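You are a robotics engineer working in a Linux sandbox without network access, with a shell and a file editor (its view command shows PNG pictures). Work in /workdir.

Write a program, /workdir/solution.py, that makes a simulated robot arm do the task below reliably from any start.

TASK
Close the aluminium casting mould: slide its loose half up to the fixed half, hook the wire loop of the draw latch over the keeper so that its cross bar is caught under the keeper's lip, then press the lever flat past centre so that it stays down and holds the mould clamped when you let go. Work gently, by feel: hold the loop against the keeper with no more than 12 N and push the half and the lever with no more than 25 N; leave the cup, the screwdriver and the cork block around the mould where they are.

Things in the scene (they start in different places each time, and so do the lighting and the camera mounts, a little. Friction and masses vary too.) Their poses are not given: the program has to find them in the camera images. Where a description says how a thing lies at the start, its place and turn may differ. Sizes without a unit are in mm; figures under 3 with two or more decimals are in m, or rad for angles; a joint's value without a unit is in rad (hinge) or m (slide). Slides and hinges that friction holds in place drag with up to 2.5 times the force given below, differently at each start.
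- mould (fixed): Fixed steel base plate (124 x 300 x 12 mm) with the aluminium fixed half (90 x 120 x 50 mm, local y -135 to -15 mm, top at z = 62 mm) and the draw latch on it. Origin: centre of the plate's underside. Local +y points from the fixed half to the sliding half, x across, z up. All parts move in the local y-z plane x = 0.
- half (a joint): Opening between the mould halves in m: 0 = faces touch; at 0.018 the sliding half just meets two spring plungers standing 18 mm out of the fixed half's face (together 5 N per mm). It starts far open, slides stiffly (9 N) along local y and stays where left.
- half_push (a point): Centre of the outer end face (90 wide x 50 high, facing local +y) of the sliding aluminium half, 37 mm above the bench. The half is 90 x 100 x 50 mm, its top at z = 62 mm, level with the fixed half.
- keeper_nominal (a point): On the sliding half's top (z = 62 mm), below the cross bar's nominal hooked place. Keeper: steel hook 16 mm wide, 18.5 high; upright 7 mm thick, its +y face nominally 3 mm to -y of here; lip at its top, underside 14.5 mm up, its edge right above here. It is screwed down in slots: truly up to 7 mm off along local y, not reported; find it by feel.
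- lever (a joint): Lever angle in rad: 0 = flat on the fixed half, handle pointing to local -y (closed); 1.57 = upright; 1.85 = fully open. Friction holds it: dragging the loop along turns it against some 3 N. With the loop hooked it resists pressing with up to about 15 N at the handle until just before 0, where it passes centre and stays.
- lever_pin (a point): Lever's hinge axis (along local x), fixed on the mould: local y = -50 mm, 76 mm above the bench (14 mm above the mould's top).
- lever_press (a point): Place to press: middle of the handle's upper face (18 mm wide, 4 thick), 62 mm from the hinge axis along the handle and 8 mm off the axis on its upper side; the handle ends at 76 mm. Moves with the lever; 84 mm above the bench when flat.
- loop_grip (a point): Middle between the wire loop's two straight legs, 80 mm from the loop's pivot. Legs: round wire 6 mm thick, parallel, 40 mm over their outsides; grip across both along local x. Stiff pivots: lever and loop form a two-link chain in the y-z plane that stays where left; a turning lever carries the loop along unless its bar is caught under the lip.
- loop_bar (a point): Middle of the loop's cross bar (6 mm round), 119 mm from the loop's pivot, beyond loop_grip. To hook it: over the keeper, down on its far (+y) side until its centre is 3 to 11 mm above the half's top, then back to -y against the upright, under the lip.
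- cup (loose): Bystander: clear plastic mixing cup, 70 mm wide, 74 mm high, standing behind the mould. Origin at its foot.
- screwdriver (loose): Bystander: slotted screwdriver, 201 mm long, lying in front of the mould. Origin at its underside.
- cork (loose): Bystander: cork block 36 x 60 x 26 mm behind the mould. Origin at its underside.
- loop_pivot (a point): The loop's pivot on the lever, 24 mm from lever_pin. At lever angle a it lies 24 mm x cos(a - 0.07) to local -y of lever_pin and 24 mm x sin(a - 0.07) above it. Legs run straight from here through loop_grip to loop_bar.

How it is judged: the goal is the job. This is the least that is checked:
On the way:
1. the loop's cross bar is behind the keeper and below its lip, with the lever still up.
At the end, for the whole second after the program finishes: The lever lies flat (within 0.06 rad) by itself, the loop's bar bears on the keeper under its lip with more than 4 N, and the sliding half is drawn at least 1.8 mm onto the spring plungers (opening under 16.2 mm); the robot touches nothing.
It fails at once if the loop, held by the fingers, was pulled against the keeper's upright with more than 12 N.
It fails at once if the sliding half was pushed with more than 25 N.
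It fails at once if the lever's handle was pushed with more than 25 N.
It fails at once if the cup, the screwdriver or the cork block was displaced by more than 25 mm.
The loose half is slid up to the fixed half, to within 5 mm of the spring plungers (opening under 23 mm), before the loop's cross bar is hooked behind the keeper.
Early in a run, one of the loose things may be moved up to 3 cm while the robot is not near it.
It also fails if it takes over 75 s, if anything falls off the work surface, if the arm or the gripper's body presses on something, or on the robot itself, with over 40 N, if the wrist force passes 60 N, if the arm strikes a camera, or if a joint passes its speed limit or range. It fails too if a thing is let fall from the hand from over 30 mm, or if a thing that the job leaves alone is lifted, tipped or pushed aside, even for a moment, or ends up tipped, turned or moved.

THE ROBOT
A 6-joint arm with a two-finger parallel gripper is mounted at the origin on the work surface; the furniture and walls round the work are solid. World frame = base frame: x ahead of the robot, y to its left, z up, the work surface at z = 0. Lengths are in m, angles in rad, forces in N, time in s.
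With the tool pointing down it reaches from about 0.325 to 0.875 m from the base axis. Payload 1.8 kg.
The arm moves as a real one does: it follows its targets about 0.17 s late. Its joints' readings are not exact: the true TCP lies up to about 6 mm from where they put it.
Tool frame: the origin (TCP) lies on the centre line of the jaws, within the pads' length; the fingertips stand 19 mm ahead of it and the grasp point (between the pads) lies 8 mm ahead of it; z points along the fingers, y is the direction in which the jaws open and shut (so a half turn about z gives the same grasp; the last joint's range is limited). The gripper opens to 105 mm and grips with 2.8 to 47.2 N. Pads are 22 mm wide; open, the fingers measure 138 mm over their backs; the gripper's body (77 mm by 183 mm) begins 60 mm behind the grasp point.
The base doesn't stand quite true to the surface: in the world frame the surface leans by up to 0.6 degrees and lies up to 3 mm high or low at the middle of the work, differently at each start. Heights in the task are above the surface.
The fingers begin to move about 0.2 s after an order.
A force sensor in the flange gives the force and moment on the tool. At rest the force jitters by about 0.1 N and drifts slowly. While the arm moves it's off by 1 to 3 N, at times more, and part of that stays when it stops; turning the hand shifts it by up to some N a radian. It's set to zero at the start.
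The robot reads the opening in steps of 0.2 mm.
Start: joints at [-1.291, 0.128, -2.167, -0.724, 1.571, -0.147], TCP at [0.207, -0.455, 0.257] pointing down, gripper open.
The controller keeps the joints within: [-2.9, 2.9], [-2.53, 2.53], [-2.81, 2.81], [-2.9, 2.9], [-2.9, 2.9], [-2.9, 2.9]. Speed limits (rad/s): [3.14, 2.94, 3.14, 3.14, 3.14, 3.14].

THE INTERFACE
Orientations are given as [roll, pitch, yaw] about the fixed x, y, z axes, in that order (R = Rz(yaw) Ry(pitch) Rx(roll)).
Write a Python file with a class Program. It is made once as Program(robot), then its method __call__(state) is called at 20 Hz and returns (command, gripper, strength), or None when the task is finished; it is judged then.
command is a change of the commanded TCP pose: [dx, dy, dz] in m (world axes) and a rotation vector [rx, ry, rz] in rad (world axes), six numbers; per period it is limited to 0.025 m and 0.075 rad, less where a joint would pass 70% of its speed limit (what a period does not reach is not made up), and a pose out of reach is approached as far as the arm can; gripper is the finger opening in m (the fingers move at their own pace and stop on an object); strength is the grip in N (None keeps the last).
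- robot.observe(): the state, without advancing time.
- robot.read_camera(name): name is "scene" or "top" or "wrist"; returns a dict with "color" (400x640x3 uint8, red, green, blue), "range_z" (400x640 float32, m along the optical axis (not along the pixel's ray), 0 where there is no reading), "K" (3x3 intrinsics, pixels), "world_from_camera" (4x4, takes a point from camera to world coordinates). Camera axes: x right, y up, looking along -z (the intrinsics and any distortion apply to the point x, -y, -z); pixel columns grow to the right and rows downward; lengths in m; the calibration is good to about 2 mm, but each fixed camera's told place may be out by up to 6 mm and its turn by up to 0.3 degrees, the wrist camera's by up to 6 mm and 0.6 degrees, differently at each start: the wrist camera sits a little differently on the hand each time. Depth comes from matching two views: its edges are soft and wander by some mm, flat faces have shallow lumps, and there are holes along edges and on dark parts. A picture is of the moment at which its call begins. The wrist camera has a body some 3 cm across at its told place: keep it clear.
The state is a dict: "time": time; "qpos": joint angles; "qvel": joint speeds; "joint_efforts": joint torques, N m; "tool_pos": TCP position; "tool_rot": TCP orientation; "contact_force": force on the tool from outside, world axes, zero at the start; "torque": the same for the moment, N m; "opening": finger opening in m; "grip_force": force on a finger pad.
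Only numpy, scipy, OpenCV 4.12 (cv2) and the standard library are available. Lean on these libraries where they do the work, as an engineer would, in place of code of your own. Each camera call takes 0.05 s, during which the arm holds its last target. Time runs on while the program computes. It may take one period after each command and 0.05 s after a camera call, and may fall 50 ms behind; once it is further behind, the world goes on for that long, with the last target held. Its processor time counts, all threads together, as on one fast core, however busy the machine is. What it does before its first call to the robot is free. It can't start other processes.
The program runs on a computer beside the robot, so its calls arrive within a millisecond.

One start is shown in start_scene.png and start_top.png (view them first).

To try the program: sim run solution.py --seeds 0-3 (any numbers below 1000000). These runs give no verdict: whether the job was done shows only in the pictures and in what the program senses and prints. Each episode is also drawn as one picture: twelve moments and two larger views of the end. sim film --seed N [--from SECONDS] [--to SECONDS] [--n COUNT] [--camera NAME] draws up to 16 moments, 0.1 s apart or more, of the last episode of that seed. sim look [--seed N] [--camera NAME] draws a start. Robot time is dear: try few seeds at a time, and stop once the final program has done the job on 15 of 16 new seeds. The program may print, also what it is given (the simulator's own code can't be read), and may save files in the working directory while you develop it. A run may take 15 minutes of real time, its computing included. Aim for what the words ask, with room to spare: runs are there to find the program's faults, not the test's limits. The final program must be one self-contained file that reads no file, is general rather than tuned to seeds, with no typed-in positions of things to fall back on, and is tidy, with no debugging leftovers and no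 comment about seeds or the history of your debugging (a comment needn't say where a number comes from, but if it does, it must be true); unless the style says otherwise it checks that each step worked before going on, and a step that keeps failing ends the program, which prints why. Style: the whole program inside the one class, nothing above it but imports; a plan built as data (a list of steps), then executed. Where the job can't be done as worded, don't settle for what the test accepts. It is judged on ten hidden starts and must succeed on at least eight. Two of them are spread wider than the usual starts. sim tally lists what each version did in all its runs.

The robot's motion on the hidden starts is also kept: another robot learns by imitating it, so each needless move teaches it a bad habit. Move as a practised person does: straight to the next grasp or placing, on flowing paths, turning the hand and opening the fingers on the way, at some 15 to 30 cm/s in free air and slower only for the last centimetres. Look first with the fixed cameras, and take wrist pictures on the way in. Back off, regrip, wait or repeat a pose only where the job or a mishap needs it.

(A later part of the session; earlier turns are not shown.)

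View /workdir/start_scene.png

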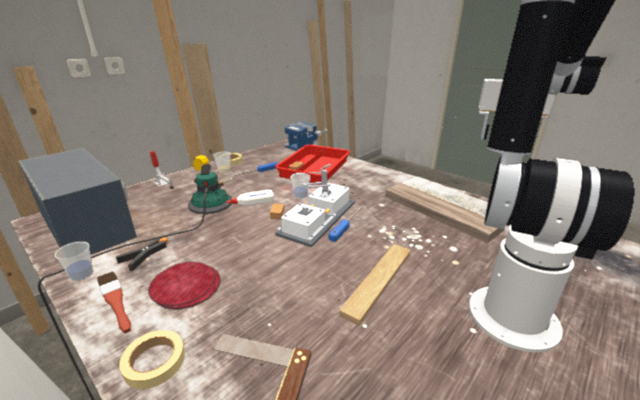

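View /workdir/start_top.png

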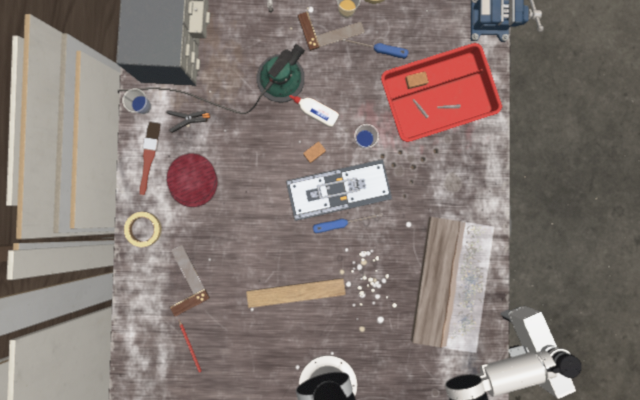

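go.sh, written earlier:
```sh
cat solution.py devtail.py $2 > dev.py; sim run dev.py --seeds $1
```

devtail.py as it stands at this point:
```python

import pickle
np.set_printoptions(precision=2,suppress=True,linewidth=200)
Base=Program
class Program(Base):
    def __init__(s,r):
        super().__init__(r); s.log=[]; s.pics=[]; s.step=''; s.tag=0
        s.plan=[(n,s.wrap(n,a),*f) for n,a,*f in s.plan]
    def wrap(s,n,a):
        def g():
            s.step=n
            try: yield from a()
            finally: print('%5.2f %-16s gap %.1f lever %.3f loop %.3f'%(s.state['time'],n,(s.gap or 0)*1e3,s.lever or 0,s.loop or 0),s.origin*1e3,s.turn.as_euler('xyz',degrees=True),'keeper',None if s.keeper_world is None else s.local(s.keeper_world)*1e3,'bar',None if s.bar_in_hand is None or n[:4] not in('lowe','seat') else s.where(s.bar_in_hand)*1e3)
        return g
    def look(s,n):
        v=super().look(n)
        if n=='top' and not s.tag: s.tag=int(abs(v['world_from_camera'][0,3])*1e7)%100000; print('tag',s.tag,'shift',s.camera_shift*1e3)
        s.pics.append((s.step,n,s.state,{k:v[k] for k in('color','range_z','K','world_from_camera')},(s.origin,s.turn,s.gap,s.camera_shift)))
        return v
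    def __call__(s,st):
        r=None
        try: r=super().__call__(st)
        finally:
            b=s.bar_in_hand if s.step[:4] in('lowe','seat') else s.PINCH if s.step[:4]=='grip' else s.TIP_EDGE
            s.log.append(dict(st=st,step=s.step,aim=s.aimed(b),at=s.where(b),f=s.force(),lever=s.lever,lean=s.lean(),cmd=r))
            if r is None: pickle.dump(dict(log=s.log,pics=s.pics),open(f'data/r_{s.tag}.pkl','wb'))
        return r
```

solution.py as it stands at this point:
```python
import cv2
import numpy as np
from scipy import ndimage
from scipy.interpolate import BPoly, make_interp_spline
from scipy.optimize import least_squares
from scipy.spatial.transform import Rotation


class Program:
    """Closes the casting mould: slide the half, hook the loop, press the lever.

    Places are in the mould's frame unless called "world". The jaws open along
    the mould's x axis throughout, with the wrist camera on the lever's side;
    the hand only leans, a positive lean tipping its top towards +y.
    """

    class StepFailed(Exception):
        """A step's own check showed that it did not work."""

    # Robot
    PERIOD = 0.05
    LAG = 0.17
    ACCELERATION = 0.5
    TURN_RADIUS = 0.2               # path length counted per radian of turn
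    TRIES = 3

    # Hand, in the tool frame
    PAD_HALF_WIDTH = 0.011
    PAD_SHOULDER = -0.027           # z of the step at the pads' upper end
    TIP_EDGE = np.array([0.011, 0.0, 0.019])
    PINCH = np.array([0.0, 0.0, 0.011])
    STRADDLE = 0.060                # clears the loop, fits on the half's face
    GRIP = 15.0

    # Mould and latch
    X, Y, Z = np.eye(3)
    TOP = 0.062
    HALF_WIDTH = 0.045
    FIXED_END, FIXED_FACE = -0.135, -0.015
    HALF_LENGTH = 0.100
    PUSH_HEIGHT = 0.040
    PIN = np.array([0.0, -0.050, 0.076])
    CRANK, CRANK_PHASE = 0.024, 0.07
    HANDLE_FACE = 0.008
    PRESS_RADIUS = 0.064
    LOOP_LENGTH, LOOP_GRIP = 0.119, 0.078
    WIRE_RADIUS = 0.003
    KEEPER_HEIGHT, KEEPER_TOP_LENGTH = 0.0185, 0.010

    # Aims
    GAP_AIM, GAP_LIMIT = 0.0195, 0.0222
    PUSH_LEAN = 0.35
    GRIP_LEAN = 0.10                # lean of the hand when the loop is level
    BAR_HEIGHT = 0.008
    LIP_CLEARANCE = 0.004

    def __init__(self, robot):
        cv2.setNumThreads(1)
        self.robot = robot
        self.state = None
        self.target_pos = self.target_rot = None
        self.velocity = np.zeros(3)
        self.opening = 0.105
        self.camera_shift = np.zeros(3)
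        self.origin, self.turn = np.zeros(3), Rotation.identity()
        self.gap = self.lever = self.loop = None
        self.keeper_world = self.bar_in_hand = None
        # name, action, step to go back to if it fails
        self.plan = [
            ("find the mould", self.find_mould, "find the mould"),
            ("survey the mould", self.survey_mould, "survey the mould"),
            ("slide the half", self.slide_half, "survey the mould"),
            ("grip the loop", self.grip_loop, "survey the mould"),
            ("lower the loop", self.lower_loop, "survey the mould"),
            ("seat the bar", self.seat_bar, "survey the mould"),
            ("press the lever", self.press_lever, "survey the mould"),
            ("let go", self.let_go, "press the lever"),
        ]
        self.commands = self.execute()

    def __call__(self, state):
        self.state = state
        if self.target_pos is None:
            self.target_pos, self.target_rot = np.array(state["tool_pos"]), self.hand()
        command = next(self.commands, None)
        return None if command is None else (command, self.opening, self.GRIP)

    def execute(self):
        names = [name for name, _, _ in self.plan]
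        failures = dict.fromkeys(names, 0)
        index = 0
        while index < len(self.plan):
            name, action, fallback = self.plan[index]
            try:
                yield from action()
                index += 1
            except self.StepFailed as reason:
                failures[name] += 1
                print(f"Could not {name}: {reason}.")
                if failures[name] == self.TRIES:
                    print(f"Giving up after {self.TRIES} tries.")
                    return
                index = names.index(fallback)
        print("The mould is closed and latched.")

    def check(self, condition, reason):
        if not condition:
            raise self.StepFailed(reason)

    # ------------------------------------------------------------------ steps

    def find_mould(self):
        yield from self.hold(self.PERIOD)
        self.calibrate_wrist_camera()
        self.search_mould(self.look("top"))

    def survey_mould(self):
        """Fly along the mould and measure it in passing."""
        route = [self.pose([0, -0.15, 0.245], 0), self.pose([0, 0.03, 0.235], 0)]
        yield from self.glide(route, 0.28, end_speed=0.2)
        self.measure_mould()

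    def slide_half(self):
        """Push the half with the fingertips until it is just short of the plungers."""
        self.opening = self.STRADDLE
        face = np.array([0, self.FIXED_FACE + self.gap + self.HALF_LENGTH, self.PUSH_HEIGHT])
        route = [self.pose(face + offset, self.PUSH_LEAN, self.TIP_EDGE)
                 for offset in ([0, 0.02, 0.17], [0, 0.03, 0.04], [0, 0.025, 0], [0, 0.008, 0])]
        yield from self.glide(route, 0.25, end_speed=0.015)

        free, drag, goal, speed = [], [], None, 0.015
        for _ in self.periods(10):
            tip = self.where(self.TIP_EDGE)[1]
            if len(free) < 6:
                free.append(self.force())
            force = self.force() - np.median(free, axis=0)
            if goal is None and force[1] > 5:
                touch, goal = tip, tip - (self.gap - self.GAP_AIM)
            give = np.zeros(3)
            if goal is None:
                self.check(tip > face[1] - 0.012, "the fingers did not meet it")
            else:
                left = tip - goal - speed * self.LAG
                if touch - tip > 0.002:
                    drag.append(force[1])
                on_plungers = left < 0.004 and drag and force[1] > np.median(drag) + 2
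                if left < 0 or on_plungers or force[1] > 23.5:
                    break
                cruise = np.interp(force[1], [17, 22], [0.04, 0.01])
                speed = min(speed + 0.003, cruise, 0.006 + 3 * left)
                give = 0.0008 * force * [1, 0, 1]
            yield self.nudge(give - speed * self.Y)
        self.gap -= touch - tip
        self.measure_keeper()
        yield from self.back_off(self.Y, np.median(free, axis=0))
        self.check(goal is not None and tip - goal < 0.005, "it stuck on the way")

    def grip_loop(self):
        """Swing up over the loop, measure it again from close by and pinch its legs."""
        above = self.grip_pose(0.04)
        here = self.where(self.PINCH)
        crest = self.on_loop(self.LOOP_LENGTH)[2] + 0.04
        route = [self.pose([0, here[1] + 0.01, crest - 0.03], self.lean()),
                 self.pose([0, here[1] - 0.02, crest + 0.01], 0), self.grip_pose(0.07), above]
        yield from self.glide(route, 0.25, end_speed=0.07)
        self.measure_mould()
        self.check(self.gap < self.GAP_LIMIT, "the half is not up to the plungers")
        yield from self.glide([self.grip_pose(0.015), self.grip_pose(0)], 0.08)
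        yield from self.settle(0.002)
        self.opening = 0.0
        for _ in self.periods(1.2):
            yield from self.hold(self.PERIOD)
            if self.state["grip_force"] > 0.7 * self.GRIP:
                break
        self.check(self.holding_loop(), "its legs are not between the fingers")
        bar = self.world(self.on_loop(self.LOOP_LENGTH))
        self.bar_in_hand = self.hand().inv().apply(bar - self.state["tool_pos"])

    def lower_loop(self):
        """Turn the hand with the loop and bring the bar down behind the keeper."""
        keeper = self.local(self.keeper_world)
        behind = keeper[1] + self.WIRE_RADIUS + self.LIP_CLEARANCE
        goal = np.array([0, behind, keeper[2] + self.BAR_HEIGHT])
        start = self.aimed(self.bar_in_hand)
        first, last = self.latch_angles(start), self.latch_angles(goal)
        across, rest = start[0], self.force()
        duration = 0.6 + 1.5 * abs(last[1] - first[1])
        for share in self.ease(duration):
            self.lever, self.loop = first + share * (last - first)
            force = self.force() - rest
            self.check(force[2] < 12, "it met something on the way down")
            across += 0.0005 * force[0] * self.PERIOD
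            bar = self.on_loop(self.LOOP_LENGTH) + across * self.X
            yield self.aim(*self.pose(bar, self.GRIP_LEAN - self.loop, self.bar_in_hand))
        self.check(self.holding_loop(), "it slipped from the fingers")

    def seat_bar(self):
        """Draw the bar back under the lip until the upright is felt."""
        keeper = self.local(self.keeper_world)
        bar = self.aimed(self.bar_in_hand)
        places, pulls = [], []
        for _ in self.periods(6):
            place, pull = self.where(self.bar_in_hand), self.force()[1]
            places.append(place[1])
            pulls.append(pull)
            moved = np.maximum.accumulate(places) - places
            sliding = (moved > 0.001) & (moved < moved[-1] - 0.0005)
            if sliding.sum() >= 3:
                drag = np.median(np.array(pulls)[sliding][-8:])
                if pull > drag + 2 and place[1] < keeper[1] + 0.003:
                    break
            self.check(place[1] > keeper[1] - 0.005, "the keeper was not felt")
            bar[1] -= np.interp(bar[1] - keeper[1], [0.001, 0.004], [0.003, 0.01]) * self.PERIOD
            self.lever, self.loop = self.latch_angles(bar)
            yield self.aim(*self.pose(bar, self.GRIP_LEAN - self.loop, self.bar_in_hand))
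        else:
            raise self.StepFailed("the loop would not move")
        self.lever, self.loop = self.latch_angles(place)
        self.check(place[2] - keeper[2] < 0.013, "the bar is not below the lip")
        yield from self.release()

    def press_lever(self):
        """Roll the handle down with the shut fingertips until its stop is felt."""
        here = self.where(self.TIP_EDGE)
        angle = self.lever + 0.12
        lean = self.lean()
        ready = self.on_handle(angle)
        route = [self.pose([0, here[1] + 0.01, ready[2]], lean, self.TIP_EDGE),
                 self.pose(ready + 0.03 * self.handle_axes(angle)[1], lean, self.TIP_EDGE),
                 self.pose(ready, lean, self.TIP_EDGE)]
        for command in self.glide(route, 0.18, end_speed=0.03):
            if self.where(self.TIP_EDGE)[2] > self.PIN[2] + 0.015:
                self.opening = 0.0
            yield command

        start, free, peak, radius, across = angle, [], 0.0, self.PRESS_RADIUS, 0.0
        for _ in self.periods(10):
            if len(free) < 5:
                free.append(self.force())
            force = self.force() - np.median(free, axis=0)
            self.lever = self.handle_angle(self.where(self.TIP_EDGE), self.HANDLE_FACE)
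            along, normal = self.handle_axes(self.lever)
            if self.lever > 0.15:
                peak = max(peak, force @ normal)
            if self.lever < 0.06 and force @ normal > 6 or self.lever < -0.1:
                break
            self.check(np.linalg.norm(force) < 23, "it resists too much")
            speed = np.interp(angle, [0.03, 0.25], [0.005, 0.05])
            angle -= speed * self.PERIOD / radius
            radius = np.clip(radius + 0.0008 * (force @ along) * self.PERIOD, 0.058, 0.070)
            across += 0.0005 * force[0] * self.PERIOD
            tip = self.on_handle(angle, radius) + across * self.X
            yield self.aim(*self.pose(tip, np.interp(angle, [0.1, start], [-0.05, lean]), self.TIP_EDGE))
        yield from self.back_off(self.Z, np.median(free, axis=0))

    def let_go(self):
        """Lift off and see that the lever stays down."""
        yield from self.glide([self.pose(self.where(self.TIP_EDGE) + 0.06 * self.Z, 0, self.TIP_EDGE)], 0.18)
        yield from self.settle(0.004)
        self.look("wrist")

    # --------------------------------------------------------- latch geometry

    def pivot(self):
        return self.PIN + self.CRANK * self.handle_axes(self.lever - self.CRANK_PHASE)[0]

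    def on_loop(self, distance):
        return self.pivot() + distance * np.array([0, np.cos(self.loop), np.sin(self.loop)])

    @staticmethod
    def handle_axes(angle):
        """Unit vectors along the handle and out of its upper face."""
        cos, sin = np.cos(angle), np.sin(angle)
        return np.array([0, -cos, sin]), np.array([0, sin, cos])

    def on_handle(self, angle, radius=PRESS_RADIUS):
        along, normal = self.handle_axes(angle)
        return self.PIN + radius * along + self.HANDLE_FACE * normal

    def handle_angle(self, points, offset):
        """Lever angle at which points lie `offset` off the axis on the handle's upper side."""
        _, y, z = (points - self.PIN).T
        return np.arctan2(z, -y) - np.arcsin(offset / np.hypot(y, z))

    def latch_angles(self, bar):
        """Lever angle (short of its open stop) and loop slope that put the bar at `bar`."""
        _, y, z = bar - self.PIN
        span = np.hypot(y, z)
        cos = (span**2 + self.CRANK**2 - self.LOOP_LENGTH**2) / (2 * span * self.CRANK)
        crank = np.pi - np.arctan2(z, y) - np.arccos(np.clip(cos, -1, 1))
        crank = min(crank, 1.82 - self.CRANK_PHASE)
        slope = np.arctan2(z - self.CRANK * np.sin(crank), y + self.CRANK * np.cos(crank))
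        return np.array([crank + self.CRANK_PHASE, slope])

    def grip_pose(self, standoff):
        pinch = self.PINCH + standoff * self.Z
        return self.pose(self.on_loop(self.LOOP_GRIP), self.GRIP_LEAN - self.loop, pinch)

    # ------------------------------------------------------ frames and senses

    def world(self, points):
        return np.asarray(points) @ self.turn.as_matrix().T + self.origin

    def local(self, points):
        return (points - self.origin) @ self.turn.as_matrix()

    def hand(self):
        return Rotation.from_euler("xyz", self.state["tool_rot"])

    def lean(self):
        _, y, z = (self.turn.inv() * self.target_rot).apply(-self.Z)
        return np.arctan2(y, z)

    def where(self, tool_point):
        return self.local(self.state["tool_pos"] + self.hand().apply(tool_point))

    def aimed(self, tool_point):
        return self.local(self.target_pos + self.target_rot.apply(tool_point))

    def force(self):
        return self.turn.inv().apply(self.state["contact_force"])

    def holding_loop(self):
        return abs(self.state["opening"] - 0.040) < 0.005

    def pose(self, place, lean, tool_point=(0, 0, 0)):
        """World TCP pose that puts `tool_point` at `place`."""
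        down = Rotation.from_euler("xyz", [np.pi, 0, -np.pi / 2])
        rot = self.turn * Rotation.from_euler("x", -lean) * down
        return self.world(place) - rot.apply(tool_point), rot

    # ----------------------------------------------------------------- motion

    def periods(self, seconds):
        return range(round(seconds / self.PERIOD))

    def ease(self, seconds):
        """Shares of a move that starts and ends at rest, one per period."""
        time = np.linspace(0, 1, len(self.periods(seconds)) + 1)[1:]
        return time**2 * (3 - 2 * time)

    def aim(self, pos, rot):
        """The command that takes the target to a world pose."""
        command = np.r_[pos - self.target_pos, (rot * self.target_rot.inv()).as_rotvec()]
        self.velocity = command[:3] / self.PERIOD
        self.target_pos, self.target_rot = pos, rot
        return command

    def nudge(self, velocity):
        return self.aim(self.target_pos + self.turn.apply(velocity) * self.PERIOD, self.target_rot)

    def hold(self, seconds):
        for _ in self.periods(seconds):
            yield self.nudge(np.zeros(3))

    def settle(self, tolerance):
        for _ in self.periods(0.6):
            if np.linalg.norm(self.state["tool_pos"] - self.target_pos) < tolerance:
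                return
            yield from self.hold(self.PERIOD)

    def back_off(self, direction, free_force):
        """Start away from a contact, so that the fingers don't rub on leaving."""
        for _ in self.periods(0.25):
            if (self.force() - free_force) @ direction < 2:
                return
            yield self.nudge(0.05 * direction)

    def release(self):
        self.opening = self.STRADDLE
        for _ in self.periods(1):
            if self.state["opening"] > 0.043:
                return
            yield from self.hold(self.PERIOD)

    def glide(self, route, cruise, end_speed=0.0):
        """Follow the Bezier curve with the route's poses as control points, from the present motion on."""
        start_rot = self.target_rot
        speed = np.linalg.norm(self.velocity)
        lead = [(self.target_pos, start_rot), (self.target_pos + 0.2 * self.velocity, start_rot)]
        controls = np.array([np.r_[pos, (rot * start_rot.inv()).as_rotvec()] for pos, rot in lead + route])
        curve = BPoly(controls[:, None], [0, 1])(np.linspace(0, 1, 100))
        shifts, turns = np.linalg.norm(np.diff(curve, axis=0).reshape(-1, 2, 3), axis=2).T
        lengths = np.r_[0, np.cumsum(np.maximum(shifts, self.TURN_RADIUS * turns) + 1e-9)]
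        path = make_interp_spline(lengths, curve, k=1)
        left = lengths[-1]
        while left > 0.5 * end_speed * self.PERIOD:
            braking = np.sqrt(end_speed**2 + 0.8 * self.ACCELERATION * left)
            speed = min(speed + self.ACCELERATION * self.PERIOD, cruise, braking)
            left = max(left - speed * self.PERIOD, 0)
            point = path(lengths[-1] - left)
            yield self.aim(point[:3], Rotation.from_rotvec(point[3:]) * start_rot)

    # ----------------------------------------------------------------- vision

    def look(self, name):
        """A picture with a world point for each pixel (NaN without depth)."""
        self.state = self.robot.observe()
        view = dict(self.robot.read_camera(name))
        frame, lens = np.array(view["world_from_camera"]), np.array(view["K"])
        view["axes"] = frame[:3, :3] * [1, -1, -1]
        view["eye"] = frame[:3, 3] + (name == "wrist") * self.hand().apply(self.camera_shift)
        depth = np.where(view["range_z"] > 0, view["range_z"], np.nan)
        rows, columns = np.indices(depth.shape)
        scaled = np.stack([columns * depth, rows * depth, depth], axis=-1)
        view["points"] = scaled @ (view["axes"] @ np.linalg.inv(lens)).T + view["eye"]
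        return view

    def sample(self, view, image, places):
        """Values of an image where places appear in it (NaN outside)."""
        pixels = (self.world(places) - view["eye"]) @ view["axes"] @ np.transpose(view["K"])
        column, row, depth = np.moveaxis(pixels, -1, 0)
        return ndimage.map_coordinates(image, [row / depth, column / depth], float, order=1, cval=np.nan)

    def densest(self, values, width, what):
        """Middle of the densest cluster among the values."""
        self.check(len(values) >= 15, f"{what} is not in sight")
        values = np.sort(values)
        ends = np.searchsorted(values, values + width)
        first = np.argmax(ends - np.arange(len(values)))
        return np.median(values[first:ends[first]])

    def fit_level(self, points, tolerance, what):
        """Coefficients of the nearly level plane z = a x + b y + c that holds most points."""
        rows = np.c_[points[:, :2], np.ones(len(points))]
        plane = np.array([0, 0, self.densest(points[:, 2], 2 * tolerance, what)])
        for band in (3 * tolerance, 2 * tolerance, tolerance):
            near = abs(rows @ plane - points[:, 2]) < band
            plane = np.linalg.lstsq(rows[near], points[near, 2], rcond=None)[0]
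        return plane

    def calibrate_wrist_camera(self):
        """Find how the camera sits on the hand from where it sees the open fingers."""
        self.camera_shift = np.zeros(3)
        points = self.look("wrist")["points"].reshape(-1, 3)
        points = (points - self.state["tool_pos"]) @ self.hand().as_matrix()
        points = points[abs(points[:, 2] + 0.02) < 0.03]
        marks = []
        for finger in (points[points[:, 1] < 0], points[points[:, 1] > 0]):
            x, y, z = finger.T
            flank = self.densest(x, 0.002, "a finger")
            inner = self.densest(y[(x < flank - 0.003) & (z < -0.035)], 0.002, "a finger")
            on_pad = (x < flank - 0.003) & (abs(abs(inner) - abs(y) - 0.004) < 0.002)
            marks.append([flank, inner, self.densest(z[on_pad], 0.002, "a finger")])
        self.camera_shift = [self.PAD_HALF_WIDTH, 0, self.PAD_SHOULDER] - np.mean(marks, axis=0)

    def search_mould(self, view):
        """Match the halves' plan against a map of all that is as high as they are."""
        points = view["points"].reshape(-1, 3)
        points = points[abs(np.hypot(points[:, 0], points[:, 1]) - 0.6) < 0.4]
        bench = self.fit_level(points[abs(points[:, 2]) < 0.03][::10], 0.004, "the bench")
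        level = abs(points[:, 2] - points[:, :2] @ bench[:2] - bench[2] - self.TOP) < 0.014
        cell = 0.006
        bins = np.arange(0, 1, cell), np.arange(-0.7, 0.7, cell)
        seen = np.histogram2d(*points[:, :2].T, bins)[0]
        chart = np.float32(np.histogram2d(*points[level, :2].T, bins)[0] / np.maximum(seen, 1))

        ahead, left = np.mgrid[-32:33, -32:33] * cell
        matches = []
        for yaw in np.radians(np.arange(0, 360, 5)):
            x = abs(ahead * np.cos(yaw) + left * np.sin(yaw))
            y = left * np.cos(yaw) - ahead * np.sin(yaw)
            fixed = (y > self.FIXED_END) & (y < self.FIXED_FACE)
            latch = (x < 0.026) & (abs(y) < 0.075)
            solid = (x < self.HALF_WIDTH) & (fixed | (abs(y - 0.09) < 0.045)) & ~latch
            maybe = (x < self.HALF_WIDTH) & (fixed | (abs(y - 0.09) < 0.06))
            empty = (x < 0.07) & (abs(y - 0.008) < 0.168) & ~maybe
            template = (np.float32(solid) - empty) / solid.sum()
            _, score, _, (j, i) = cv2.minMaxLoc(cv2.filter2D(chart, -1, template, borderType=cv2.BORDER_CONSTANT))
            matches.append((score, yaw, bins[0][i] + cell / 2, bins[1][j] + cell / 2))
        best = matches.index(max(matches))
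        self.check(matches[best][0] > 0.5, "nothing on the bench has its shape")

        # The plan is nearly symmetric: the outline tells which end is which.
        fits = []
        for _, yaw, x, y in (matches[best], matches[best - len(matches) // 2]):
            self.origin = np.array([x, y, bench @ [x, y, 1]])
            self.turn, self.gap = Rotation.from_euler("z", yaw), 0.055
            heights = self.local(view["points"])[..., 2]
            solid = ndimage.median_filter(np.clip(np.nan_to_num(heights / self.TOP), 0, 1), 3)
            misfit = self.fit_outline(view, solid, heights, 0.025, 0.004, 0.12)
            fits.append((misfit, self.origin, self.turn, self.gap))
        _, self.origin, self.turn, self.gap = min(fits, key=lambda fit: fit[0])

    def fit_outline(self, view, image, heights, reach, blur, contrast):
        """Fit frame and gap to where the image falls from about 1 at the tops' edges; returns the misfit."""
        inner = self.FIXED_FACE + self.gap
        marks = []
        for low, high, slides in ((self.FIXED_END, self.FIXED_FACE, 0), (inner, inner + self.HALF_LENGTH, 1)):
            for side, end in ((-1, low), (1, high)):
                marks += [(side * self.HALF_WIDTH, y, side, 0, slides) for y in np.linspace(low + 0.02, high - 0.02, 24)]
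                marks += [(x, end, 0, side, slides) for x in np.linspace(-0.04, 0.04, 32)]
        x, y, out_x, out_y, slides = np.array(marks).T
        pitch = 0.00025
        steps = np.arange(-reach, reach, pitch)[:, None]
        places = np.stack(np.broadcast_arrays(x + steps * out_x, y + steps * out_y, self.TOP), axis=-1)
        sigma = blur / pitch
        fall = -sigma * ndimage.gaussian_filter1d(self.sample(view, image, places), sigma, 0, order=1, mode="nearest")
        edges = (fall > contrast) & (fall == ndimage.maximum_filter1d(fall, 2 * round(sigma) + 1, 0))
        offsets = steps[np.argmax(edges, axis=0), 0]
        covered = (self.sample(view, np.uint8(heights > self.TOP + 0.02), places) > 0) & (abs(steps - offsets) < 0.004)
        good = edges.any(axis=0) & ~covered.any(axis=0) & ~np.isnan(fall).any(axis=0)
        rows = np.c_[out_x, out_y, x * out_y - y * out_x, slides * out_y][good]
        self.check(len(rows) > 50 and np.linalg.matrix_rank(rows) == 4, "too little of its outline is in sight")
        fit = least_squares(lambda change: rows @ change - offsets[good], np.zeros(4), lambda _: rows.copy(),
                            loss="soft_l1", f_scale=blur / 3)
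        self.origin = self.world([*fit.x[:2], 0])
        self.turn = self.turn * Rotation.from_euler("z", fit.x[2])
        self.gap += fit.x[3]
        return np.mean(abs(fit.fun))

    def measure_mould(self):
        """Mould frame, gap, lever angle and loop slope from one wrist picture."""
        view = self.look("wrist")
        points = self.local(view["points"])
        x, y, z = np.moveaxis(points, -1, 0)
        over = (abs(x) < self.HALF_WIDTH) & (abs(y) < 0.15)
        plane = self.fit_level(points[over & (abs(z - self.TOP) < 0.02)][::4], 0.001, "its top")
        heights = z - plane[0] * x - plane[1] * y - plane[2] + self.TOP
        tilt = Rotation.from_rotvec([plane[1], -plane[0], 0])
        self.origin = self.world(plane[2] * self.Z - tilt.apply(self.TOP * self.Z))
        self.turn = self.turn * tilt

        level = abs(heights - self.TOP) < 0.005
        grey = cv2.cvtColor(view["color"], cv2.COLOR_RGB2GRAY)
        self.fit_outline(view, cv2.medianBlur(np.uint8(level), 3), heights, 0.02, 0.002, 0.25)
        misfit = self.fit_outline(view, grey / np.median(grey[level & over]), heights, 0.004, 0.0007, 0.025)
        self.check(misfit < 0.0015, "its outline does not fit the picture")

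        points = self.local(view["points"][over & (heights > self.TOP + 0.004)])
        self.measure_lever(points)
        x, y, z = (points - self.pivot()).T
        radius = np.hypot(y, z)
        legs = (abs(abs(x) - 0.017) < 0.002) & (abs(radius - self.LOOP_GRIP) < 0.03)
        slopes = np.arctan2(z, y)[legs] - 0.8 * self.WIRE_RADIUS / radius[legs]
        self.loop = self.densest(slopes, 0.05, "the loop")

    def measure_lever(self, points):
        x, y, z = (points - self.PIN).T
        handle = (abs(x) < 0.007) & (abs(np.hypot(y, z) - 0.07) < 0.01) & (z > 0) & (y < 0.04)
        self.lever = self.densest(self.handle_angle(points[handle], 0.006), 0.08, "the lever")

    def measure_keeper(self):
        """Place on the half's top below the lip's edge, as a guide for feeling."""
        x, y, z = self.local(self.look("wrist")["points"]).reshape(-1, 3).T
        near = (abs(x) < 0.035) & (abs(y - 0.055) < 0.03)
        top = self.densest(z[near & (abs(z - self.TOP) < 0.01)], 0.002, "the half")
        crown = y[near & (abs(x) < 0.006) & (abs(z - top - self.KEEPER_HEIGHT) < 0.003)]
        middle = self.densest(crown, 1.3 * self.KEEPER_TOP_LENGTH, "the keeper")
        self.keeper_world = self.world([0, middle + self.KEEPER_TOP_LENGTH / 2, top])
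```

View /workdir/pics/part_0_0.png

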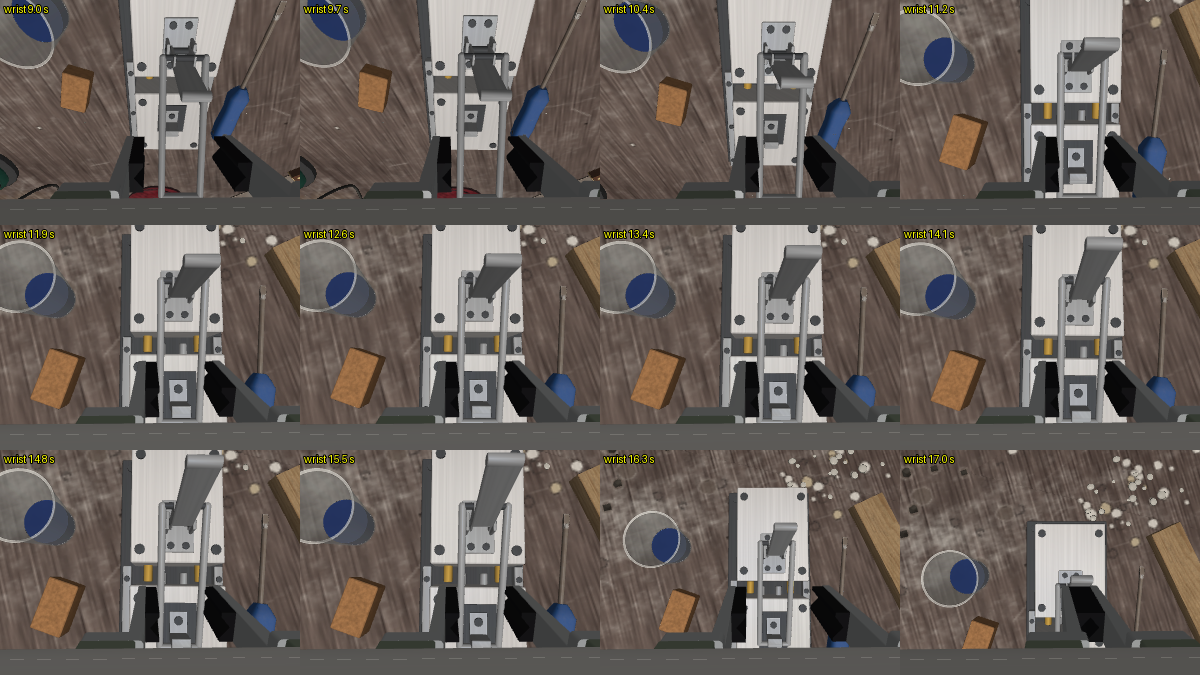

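```bash
cd /workdir; python3 - <<'E'
s=open('solution.py').read()
def rep(a,b):
    global s
    assert s.count(a)==1,a
    s=s.replace(a,b)
a=s.index("    def slide_half(self):"); b=s.index("    # --------------------------------------------------------- latch geometry")
s=s[:a]+'''    def slide_half(self):
        """Push the half with the fingertips until the spring plungers are felt."""
        if self.keeper_world is not None and self.gap < self.GAP_LIMIT:
            return
        self.opening = self.STRADDLE
        face = np.array([0, self.FIXED_FACE + self.gap + self.HALF_LENGTH, self.PUSH_HEIGHT])
        route = [self.pose(face + offset, self.PUSH_LEAN, self.TIP_EDGE)
                 for offset in ([0, 0.02, 0.17], [0, 0.03, 0.04], [0, 0.02, 0], [0, 0.006, 0])]
        yield from self.glide(route, 0.25, end_speed=0.015)

        free, drags, touch, first_gap, speed = [], [], None, self.gap, 0.015
        for _ in self.periods(10):
            tip = self.where(self.TIP_EDGE)[1]
            if len(free) < 5:
                free.append(self.force())
                self.free_force = np.median(free, axis=0)
            load = self.load()
            if touch is None and load[1] > 5:
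                touch = tip
            if touch is None:
                self.check(tip > face[1] - 0.012, "the fingers did not meet it")
                yield self.nudge(-speed * self.Y)
                continue
            self.gap = first_gap - (touch - tip)
            left = self.gap - self.PLUNGERS
            if touch - tip > 0.002:
                drags.append(load[1])
            rise = np.mean(drags[-2:]) - np.median(drags[-20:]) if drags else 0
            if (left < 0.002 and rise > 1.2) or left < -0.003 or load[1] > self.PUSH_LIMIT:
                break
            caution = np.interp(load[1], [17, 22], [1, 0.35])
            speed = min(speed + 0.003, caution * np.interp(left, [0.002, 0.012], [0.007, 0.04]))
            yield self.nudge(self.GIVE * load * [1, 0, 1] - speed * self.Y)
        self.check(self.gap < self.GAP_LIMIT, "it stuck on the way")
        yield from self.back_off(self.Y)
        self.measure_keeper()

    def grip_loop(self):
        """Swing up over the loop, measure it again from close by and pinch its legs."""
        _, y, z = self.aimed(self.PINCH)
        crest = self.on_loop(self.LOOP_LENGTH)[2]
        self.opening = self.STRADDLE
        route = [self.pose([0, y + 0.01, max(z, crest + 0.01)], self.lean()),
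                 self.pose([0, y - 0.02, max(z, crest + 0.05)], 0),
                 self.grip_pose(0.07), self.grip_pose(0.04)]
        yield from self.glide(route, 0.25, end_speed=0.07)
        self.measure_mould()
        self.check(self.gap < self.GAP_LIMIT, "the half is not up to the plungers")
        yield from self.glide([self.grip_pose(0.015), self.grip_pose(0)], 0.08)
        yield from self.settle(0.004)
        self.free_force = self.force()
        self.opening = 0.0
        for _ in self.periods(1.2):
            yield from self.hold(self.PERIOD)
            if self.state["grip_force"] > 0.7 * self.GRIP and self.holding_loop():
                break
        self.check(self.holding_loop(), "its legs are not between the fingers")
        bar = self.world(self.on_loop(self.LOOP_LENGTH))
        self.bar_in_hand = self.hand().inv().apply(bar - self.state["tool_pos"])

    def lower_loop(self):
        """Turn the hand with the loop and bring the bar down behind the keeper."""
        keeper = self.local(self.keeper_world)
        goal = keeper + [0, self.WIRE_RADIUS + self.LIP_CLEARANCE, self.BAR_HEIGHT]
        first = np.array([self.lever, self.loop])
        change = self.latch_angles(goal) - first
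        for share in self.ease(0.6 + 1.5 * max(abs(change))):
            self.check(self.load()[2] < 10, "it met something on the way down")
            # The lever leads, so that the bar is beyond the lip before it is as low.
            self.lever, self.loop = first + change * [share * (2 - share), share]
            yield self.carry_loop()
        self.check(self.holding_loop(), "it slipped from the fingers")

    def seat_bar(self):
        """Draw the bar back under the lip until the pull rises above the lever's drag."""
        keeper = self.local(self.keeper_world)
        bar = self.aimed(self.bar_in_hand)
        places, pulls = np.empty(0), np.empty(0)
        for _ in self.periods(7):
            place = self.where(self.bar_in_hand)
            places, pulls = np.append(places, place[1]), np.append(pulls, self.load()[1])
            left = place[1] - keeper[1]
            moved = np.maximum.accumulate(places) - places
            drags = pulls[(moved > 0.001) & (moved < moved[-1] - 0.0003)][-5:]
            if left < 0.002 and len(drags) >= 3 and pulls[-2:].mean() > np.median(drags) + 1.3:
                break
            self.check(left > -0.007, "the keeper was not felt")
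            bar[1] -= np.interp(left, [0.001, 0.005], [0.004, 0.012]) * self.PERIOD
            self.lever, self.loop = self.latch_angles(bar)
            yield self.carry_loop()
        else:
            raise self.StepFailed("the loop would not move")
        self.lever, self.loop = self.latch_angles(place)
        self.check(place[2] - keeper[2] < 0.013, "the bar is not below the lip")
        self.opening = self.STRADDLE
        yield self.nudge(0.012 * self.Y)        # takes back what the arm still lags behind
        yield from self.release()

    def press_lever(self):
        """Roll the handle down with the shut fingertips until its stop is felt."""
        _, y, z = self.where(self.TIP_EDGE)
        angle, lean = self.lever + 0.15, self.lean()
        ready = self.on_handle(angle, self.PRESS_RADIUS)
        places = [0, y + 0.01, max(z, ready[2])], ready + 0.03 * self.handle_axes(angle)[1], ready
        for command in self.glide([self.pose(place, lean, self.TIP_EDGE) for place in places], 0.18, end_speed=0.03):
            if self.where(self.TIP_EDGE)[2] > self.PIN[2] + 0.015:
                self.opening = 0.0
            yield command

        start, free, radius, across = angle, [], self.PRESS_RADIUS, 0.0
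        for _ in self.periods(12):
            if len(free) < 3:
                free.append(self.force())
                self.free_force = np.median(free, axis=0)
            load = self.load()
            self.lever = self.handle_angle(self.where(self.TIP_EDGE), self.HANDLE_FACE)
            along, normal = self.handle_axes(self.lever)
            if self.lever < 0.07 and load @ normal > 6.5:
                break
            self.check(self.lever > -0.1, "its stop was not felt")
            self.check(np.linalg.norm(load) < self.PUSH_LIMIT, "it resists too much")
            speed = min(np.interp(angle, [0.02, 0.25], [0.006, 0.045]),
                        np.interp(np.linalg.norm(load), [14, 20], [0.045, 0.012]))
            angle -= speed * self.PERIOD / radius
            radius = np.clip(radius + self.GIVE * (load @ along) * self.PERIOD, 0.058, 0.070)
            across += self.GIVE * load[0] * self.PERIOD
            tip = self.on_handle(angle, radius) + across * self.X
            yield self.aim(*self.pose(tip, np.interp(angle, [0, start], [-0.07, lean]), self.TIP_EDGE))
        yield from self.back_off(self.Z)

    def let_go(self):
        """Lift off, and see that the loop holds the half on the plungers."""
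        self.opening = self.WIDE_OPEN
        route = [self.pose(self.aimed(np.zeros(3)) + 0.05 * self.Z, self.lean()), self.pose([0, -0.06, 0.2], -0.2)]
        yield from self.glide(route, 0.2)
        yield from self.settle(0.004)
        self.measure_mould()
        self.check(self.on_loop(self.LOOP_LENGTH)[2] < self.TOP + self.KEEPER_HEIGHT, "the loop has come off")

    def confirm_latched(self):
        yield from self.hold(self.PERIOD)
        self.check(self.lever < 0.06, "the lever does not lie flat")
        self.check(self.gap < self.PLUNGERS - 0.001, "the half is not drawn onto the plungers")

    def withdraw(self):
        """After a mishap: take the load off, let go and rise clear of the latch."""
        if self.target_pos[2] > 0.19:
            return
        yield from self.glide([(np.array(self.state["tool_pos"]), self.hand())], 0.1, end_speed=0.1, speed=0.1)
        if self.holding_loop():
            yield from self.release()
        back = self.aimed(-0.04 * self.Z)
        yield from self.glide([self.pose(back, self.lean()), self.pose([0, back[1], 0.23], 0)], 0.15)

'''+s[b:]
rep('''        # name, action, step to go back to if it fails''','''        self.free_force = np.zeros(3)
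        # name, action, step to go on from if it fails''')
rep('''self.press_lever, "survey the mould"),
            ("let go", self.let_go, "press the lever"),''','''self.press_lever, "let go"),
            ("let go", self.let_go, "survey the mould"),
            ("confirm the latch", self.confirm_latched, "press the lever"),''')
rep('''                print(f"Could not {name}: {reason}.")
''','''                print(f"Step '{name}' failed: {reason}.")
                yield from self.withdraw()
''')
rep("    LAG = 0.17\n","")
rep("    TRIES = 3\n","    GIVE = 0.0008                   # m/s by which the hand gives way per N of side load\n    TRIES = 3\n")
rep("    GAP_AIM, GAP_LIMIT = 0.0195, 0.0222\n","    GAP_LIMIT = 0.022\n    PUSH_LIMIT = 23.5\n")
rep("    HALF_LENGTH = 0.100\n","    HALF_LENGTH = 0.100\n    PLUNGERS = 0.018\n")
rep("    STRADDLE =","    WIDE_OPEN = 0.105\n    STRADDLE =")
rep("self.opening = 0.105","self.opening = self.WIDE_OPEN")
rep("LIP_CLEARANCE = 0.004","LIP_CLEARANCE = 0.0045")
rep("radius=PRESS_RADIUS","radius")
rep('''    def holding_loop(self):''','''    def load(self):
        """Force on the hand beyond what the sensor read just before contact."""
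        return self.force() - self.free_force

    def holding_loop(self):''')
rep("def back_off(self, direction, free_force):","def back_off(self, direction):")
rep("(self.force() - free_force) @ direction","self.load() @ direction")
rep('''    def hold(self, seconds):''','''    def carry_loop(self):
        """The command that takes the held loop to the present latch angles, giving way sideways."""
        across = self.aimed(self.bar_in_hand)[0] + self.GIVE * self.load()[0] * self.PERIOD
        bar = self.on_loop(self.LOOP_LENGTH) + across * self.X
        return self.aim(*self.pose(bar, self.GRIP_LEAN - self.loop, self.bar_in_hand))

    def hold(self, seconds):''')
rep("def glide(self, route, cruise, end_speed=0.0):","def glide(self, route, cruise, end_speed=0.0):")
rep('''        yield from self.glide([(np.array(self.state["tool_pos"]), self.hand())], 0.1, end_speed=0.1, speed=0.1)
        if self.holding_loop():
            yield from self.release()
''','''        lag = np.clip(self.target_pos - self.state["tool_pos"], -0.01, 0.01)
        yield self.aim(self.target_pos - lag, self.target_rot)
        yield from self.release() if self.holding_loop() else self.hold(self.PERIOD)
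''')
rep('''        handle = (abs(x) < 0.007) & (abs(np.hypot(y, z) - 0.07) < 0.01) & (z > 0) & (y < 0.04)
        self.lever = self.densest(self.handle_angle(points[handle], 0.006), 0.08, "the lever")''',
'''        radius = np.hypot(y, z)
        handle = (abs(x) < 0.007) & (abs(radius - 0.07) < 0.01) & (z > 0) & (y < 0.04)
        # From above, a flat handle shows its upper face and an upright one its end.
        offsets = self.HANDLE_FACE - 0.002 * (z / radius)[handle]
        self.lever = self.densest(self.handle_angle(points[handle], offsets), 0.08, "the lever")''')
open('solution.py','w').write(s)

s=open('devtail.py').read()
a=s.index("            finally: print"); b=s.index("        return g")
s=s[:a]+'''            finally:
                L=np.array([l['load'] for l in s.log[k:]] or [[0,0,0]]); x=''
                if n[:4] in('slid','pres'): L=L[len(L)//2:]
                if n[:4] in('lowe','seat'): x='keeper %s bar-keeper %s'%(s.local(s.keeper_world)*1e3,(s.where(s.bar_in_hand)-s.local(s.keeper_world))*1e3)
                if n[:4] in('find','surv','grip','let '): x='%s %s'%(s.origin*1e3,s.turn.as_euler('xyz',degrees=True))
                elif n[:4]!='conf': x+=' Fmax %s |F| %.1f'%(abs(L).max(0),np.linalg.norm(L,axis=1).max())
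                print('%5.2f %s gap %.1f lev %.3f loop %.3f'%(s.state['time'],n[:5],(s.gap or 0)*1e3,s.lever or 0,s.loop or 0),x)
'''+s[b:]
s=s.replace("s.step=n\n","s.step=n;k=len(s.log)\n").replace("f=s.force(),","f=s.force(),load=s.load(),")
open('devtail.py','w').write(s)
E
sed -i "s/l\['f'\]/l['load']/" lg.py; sh go.sh 1-4
```

```text
seed 1: ran (18.78 s, 0.18 s of it while the program computed)
  peaks (forces smoothed over 0.04 s; joint_speed as a share of its limit): {'wrist_N': 16.82, 'joint_speed': 0.29}
  printed:
    tag 20455 shift [2.98 4.4  0.92]
     0.10 find  gap 42.8 lev 0.000 loop 0.000 [496.15  98.36  -0.36] [ 0.   0.  14.7]
     2.98 surve gap 42.3 lev 1.457 loop 0.539 [497.63  92.88  -3.05] [ 0.61  0.56 15.66]
     6.53 slide gap 16.8 lev 1.457 loop 0.539  Fmax [ 2.03 17.63  2.77] |F| 17.6
     9.13 grip  gap 17.5 lev 1.441 loop 0.534 [497.23  91.53  -2.92] [ 0.64  0.53 16.04]
    10.93 lower gap 17.5 lev 1.447 loop -0.254 keeper [ 1.13 53.05 61.64] bar-keeper [-1.94  8.32 11.19] Fmax [4.15 2.32 5.35] |F| 6.9
    12.43 seat  gap 17.5 lev 1.008 loop -0.229 keeper [ 1.13 53.05 61.64] bar-keeper [-0.6  -1.87  7.29] Fmax [12.87  9.99 10.83] |F| 19.6
    16.23 press gap 17.5 lev 0.002 loop -0.229  Fmax [ 6.    5.24 12.  ] |F| 13.4
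    17.38 let g gap 10.1 lev 0.002 loop -0.069 [496.99  92.39  -2.51] [ 0.65  0.49 16.02]
    17.48 confi gap 10.1 lev 0.002 loop -0.069 
    The mould is closed and latched.
seed 2: ran (19.47 s, 0.17 s of it while the program computed)
  peaks (forces smoothed over 0.04 s; joint_speed as a share of its limit): {'wrist_N': 15.74, 'joint_speed': 0.31}
  printed:
    tag 38825 shift [ 4.98 -0.16 -0.14]
     0.10 find  gap 59.0 lev 0.000 loop 0.000 [535.33 105.79   4.04] [  0.     0.   -14.12]
     3.08 surve gap 58.1 lev 1.473 loop 0.470 [525.61 106.56  -2.84] [  0.55   0.75 -13.75]
     7.17 slide gap 16.0 lev 1.473 loop 0.470  Fmax [ 2.48 16.13  7.61] |F| 16.3
     9.72 grip  gap 17.4 lev 1.491 loop 0.460 [525.46 104.31  -2.83] [  0.65   0.67 -13.84]
    11.43 lower gap 17.4 lev 1.641 loop -0.262 keeper [-0.39 57.44 61.13] bar-keeper [ 0.99  6.51 10.3 ] Fmax [10.27  3.98  2.4 ] |F| 11.2
    12.78 seat  gap 17.4 lev 1.236 loop -0.252 keeper [-0.39 57.44 61.13] bar-keeper [ 0.49 -2.42  7.27] Fmax [6.32 9.69 2.25] |F| 10.3
    16.98 press gap 17.4 lev -0.008 loop -0.252  Fmax [7.33 6.53 9.91] |F| 12.6
    18.07 let g gap 6.0 lev 0.001 loop -0.055 [525.53 105.45  -2.59] [  0.63   0.63 -13.6 ]
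    18.18 confi gap 6.0 lev 0.001 loop -0.055 
    The mould is closed and latched.
seed 3: ran (18.81 s, 0.16 s of it while the program computed)
  peaks (forces smoothed over 0.04 s; joint_speed as a share of its limit): {'wrist_N': 18.77, 'joint_speed': 0.26}
  printed:
    tag 72600 shift [0.44 0.04 2.46]
     0.10 find  gap 45.6 lev 0.000 loop 0.000 [603.02  17.76   0.86] [0.  0.  3.5]
     2.96 surve gap 45.4 lev 1.576 loop 0.397 [602.14  24.45  -6.03] [ 0.6  -0.57  3.3 ]
     6.66 slide gap 16.9 lev 1.576 loop 0.397  Fmax [ 3.23 16.44  9.23] |F| 19.1
     9.16 grip  gap 17.7 lev 1.581 loop 0.395 [601.81  23.31  -5.91] [ 0.67 -0.62  3.25]
    10.76 lower gap 17.7 lev 1.589 loop -0.257 keeper [ 0.41 56.34 61.72] bar-keeper [-1.67  8.13  9.86] Fmax [11.8   1.34  1.34] |F| 11.8
    12.31 seat  gap 17.7 lev 1.175 loop -0.242 keeper [ 0.41 56.34 61.72] bar-keeper [-1.81 -3.09  6.86] Fmax [13.6  11.74  5.32] |F| 14.5
    16.31 press gap 17.7 lev 0.008 loop -0.242  Fmax [ 4.29  8.28 12.32] |F| 12.6
    17.41 let g gap 7.0 lev 0.002 loop -0.067 [601.79  24.13  -5.41] [ 0.65 -0.68  3.36]
    17.51 confi gap 7.0 lev 0.002 loop -0.067 
    The mould is closed and latched.
seed 4: ran (19.76 s, 0.16 s of it while the program computed)
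  peaks (forces smoothed over 0.04 s; joint_speed as a share of its limit): {'wrist_N': 17.03, 'joint_speed': 0.31}
  printed:
    tag 4684 shift [-0.8   0.36 -4.52]
     0.10 find  gap 57.4 lev 0.000 loop 0.000 [590.04  42.25   0.99] [  0.     0.   -14.56]
     2.96 surve gap 59.2 lev 1.440 loop 0.617 [593.33  38.02  -0.73] [  0.19   0.41 -13.94]
     7.01 slide gap 16.8 lev 1.440 loop 0.617  Fmax [ 2.96 16.8   5.18] |F| 17.1
     9.61 grip  gap 17.0 lev 1.430 loop 0.609 [593.21  36.99  -0.51] [  0.31   0.4  -13.82]
    11.51 lower gap 17.0 lev 1.744 loop -0.262 keeper [ 0.01 59.89 61.02] bar-keeper [-0.84  6.66 10.26] Fmax [11.78  2.8   2.92] |F| 12.3
    12.91 seat  gap 17.0 lev 1.383 loop -0.264 keeper [ 0.01 59.89 61.02] bar-keeper [-1.34 -1.86  7.23] Fmax [ 6.93 11.77  4.34] |F| 13.3
    17.26 press gap 17.0 lev -0.000 loop -0.264  Fmax [ 7.68 15.26 10.87] |F| 15.4
    18.36 let g gap 3.3 lev 0.000 loop -0.050 [592.6   37.87  -0.17] [  0.28   0.32 -13.64]
    18.46 confi gap 3.3 lev 0.000 loop -0.050 
    The mould is closed and latched.
seed 1 drawn, picture: /workdir/pics/film_15_1.png
seed 2 drawn, picture: /workdir/pics/film_15_2.png
seed 3 drawn, picture: /workdir/pics/film_15_3.png
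seed 4 drawn, picture: /workdir/pics/film_15_4.png
4 run
```

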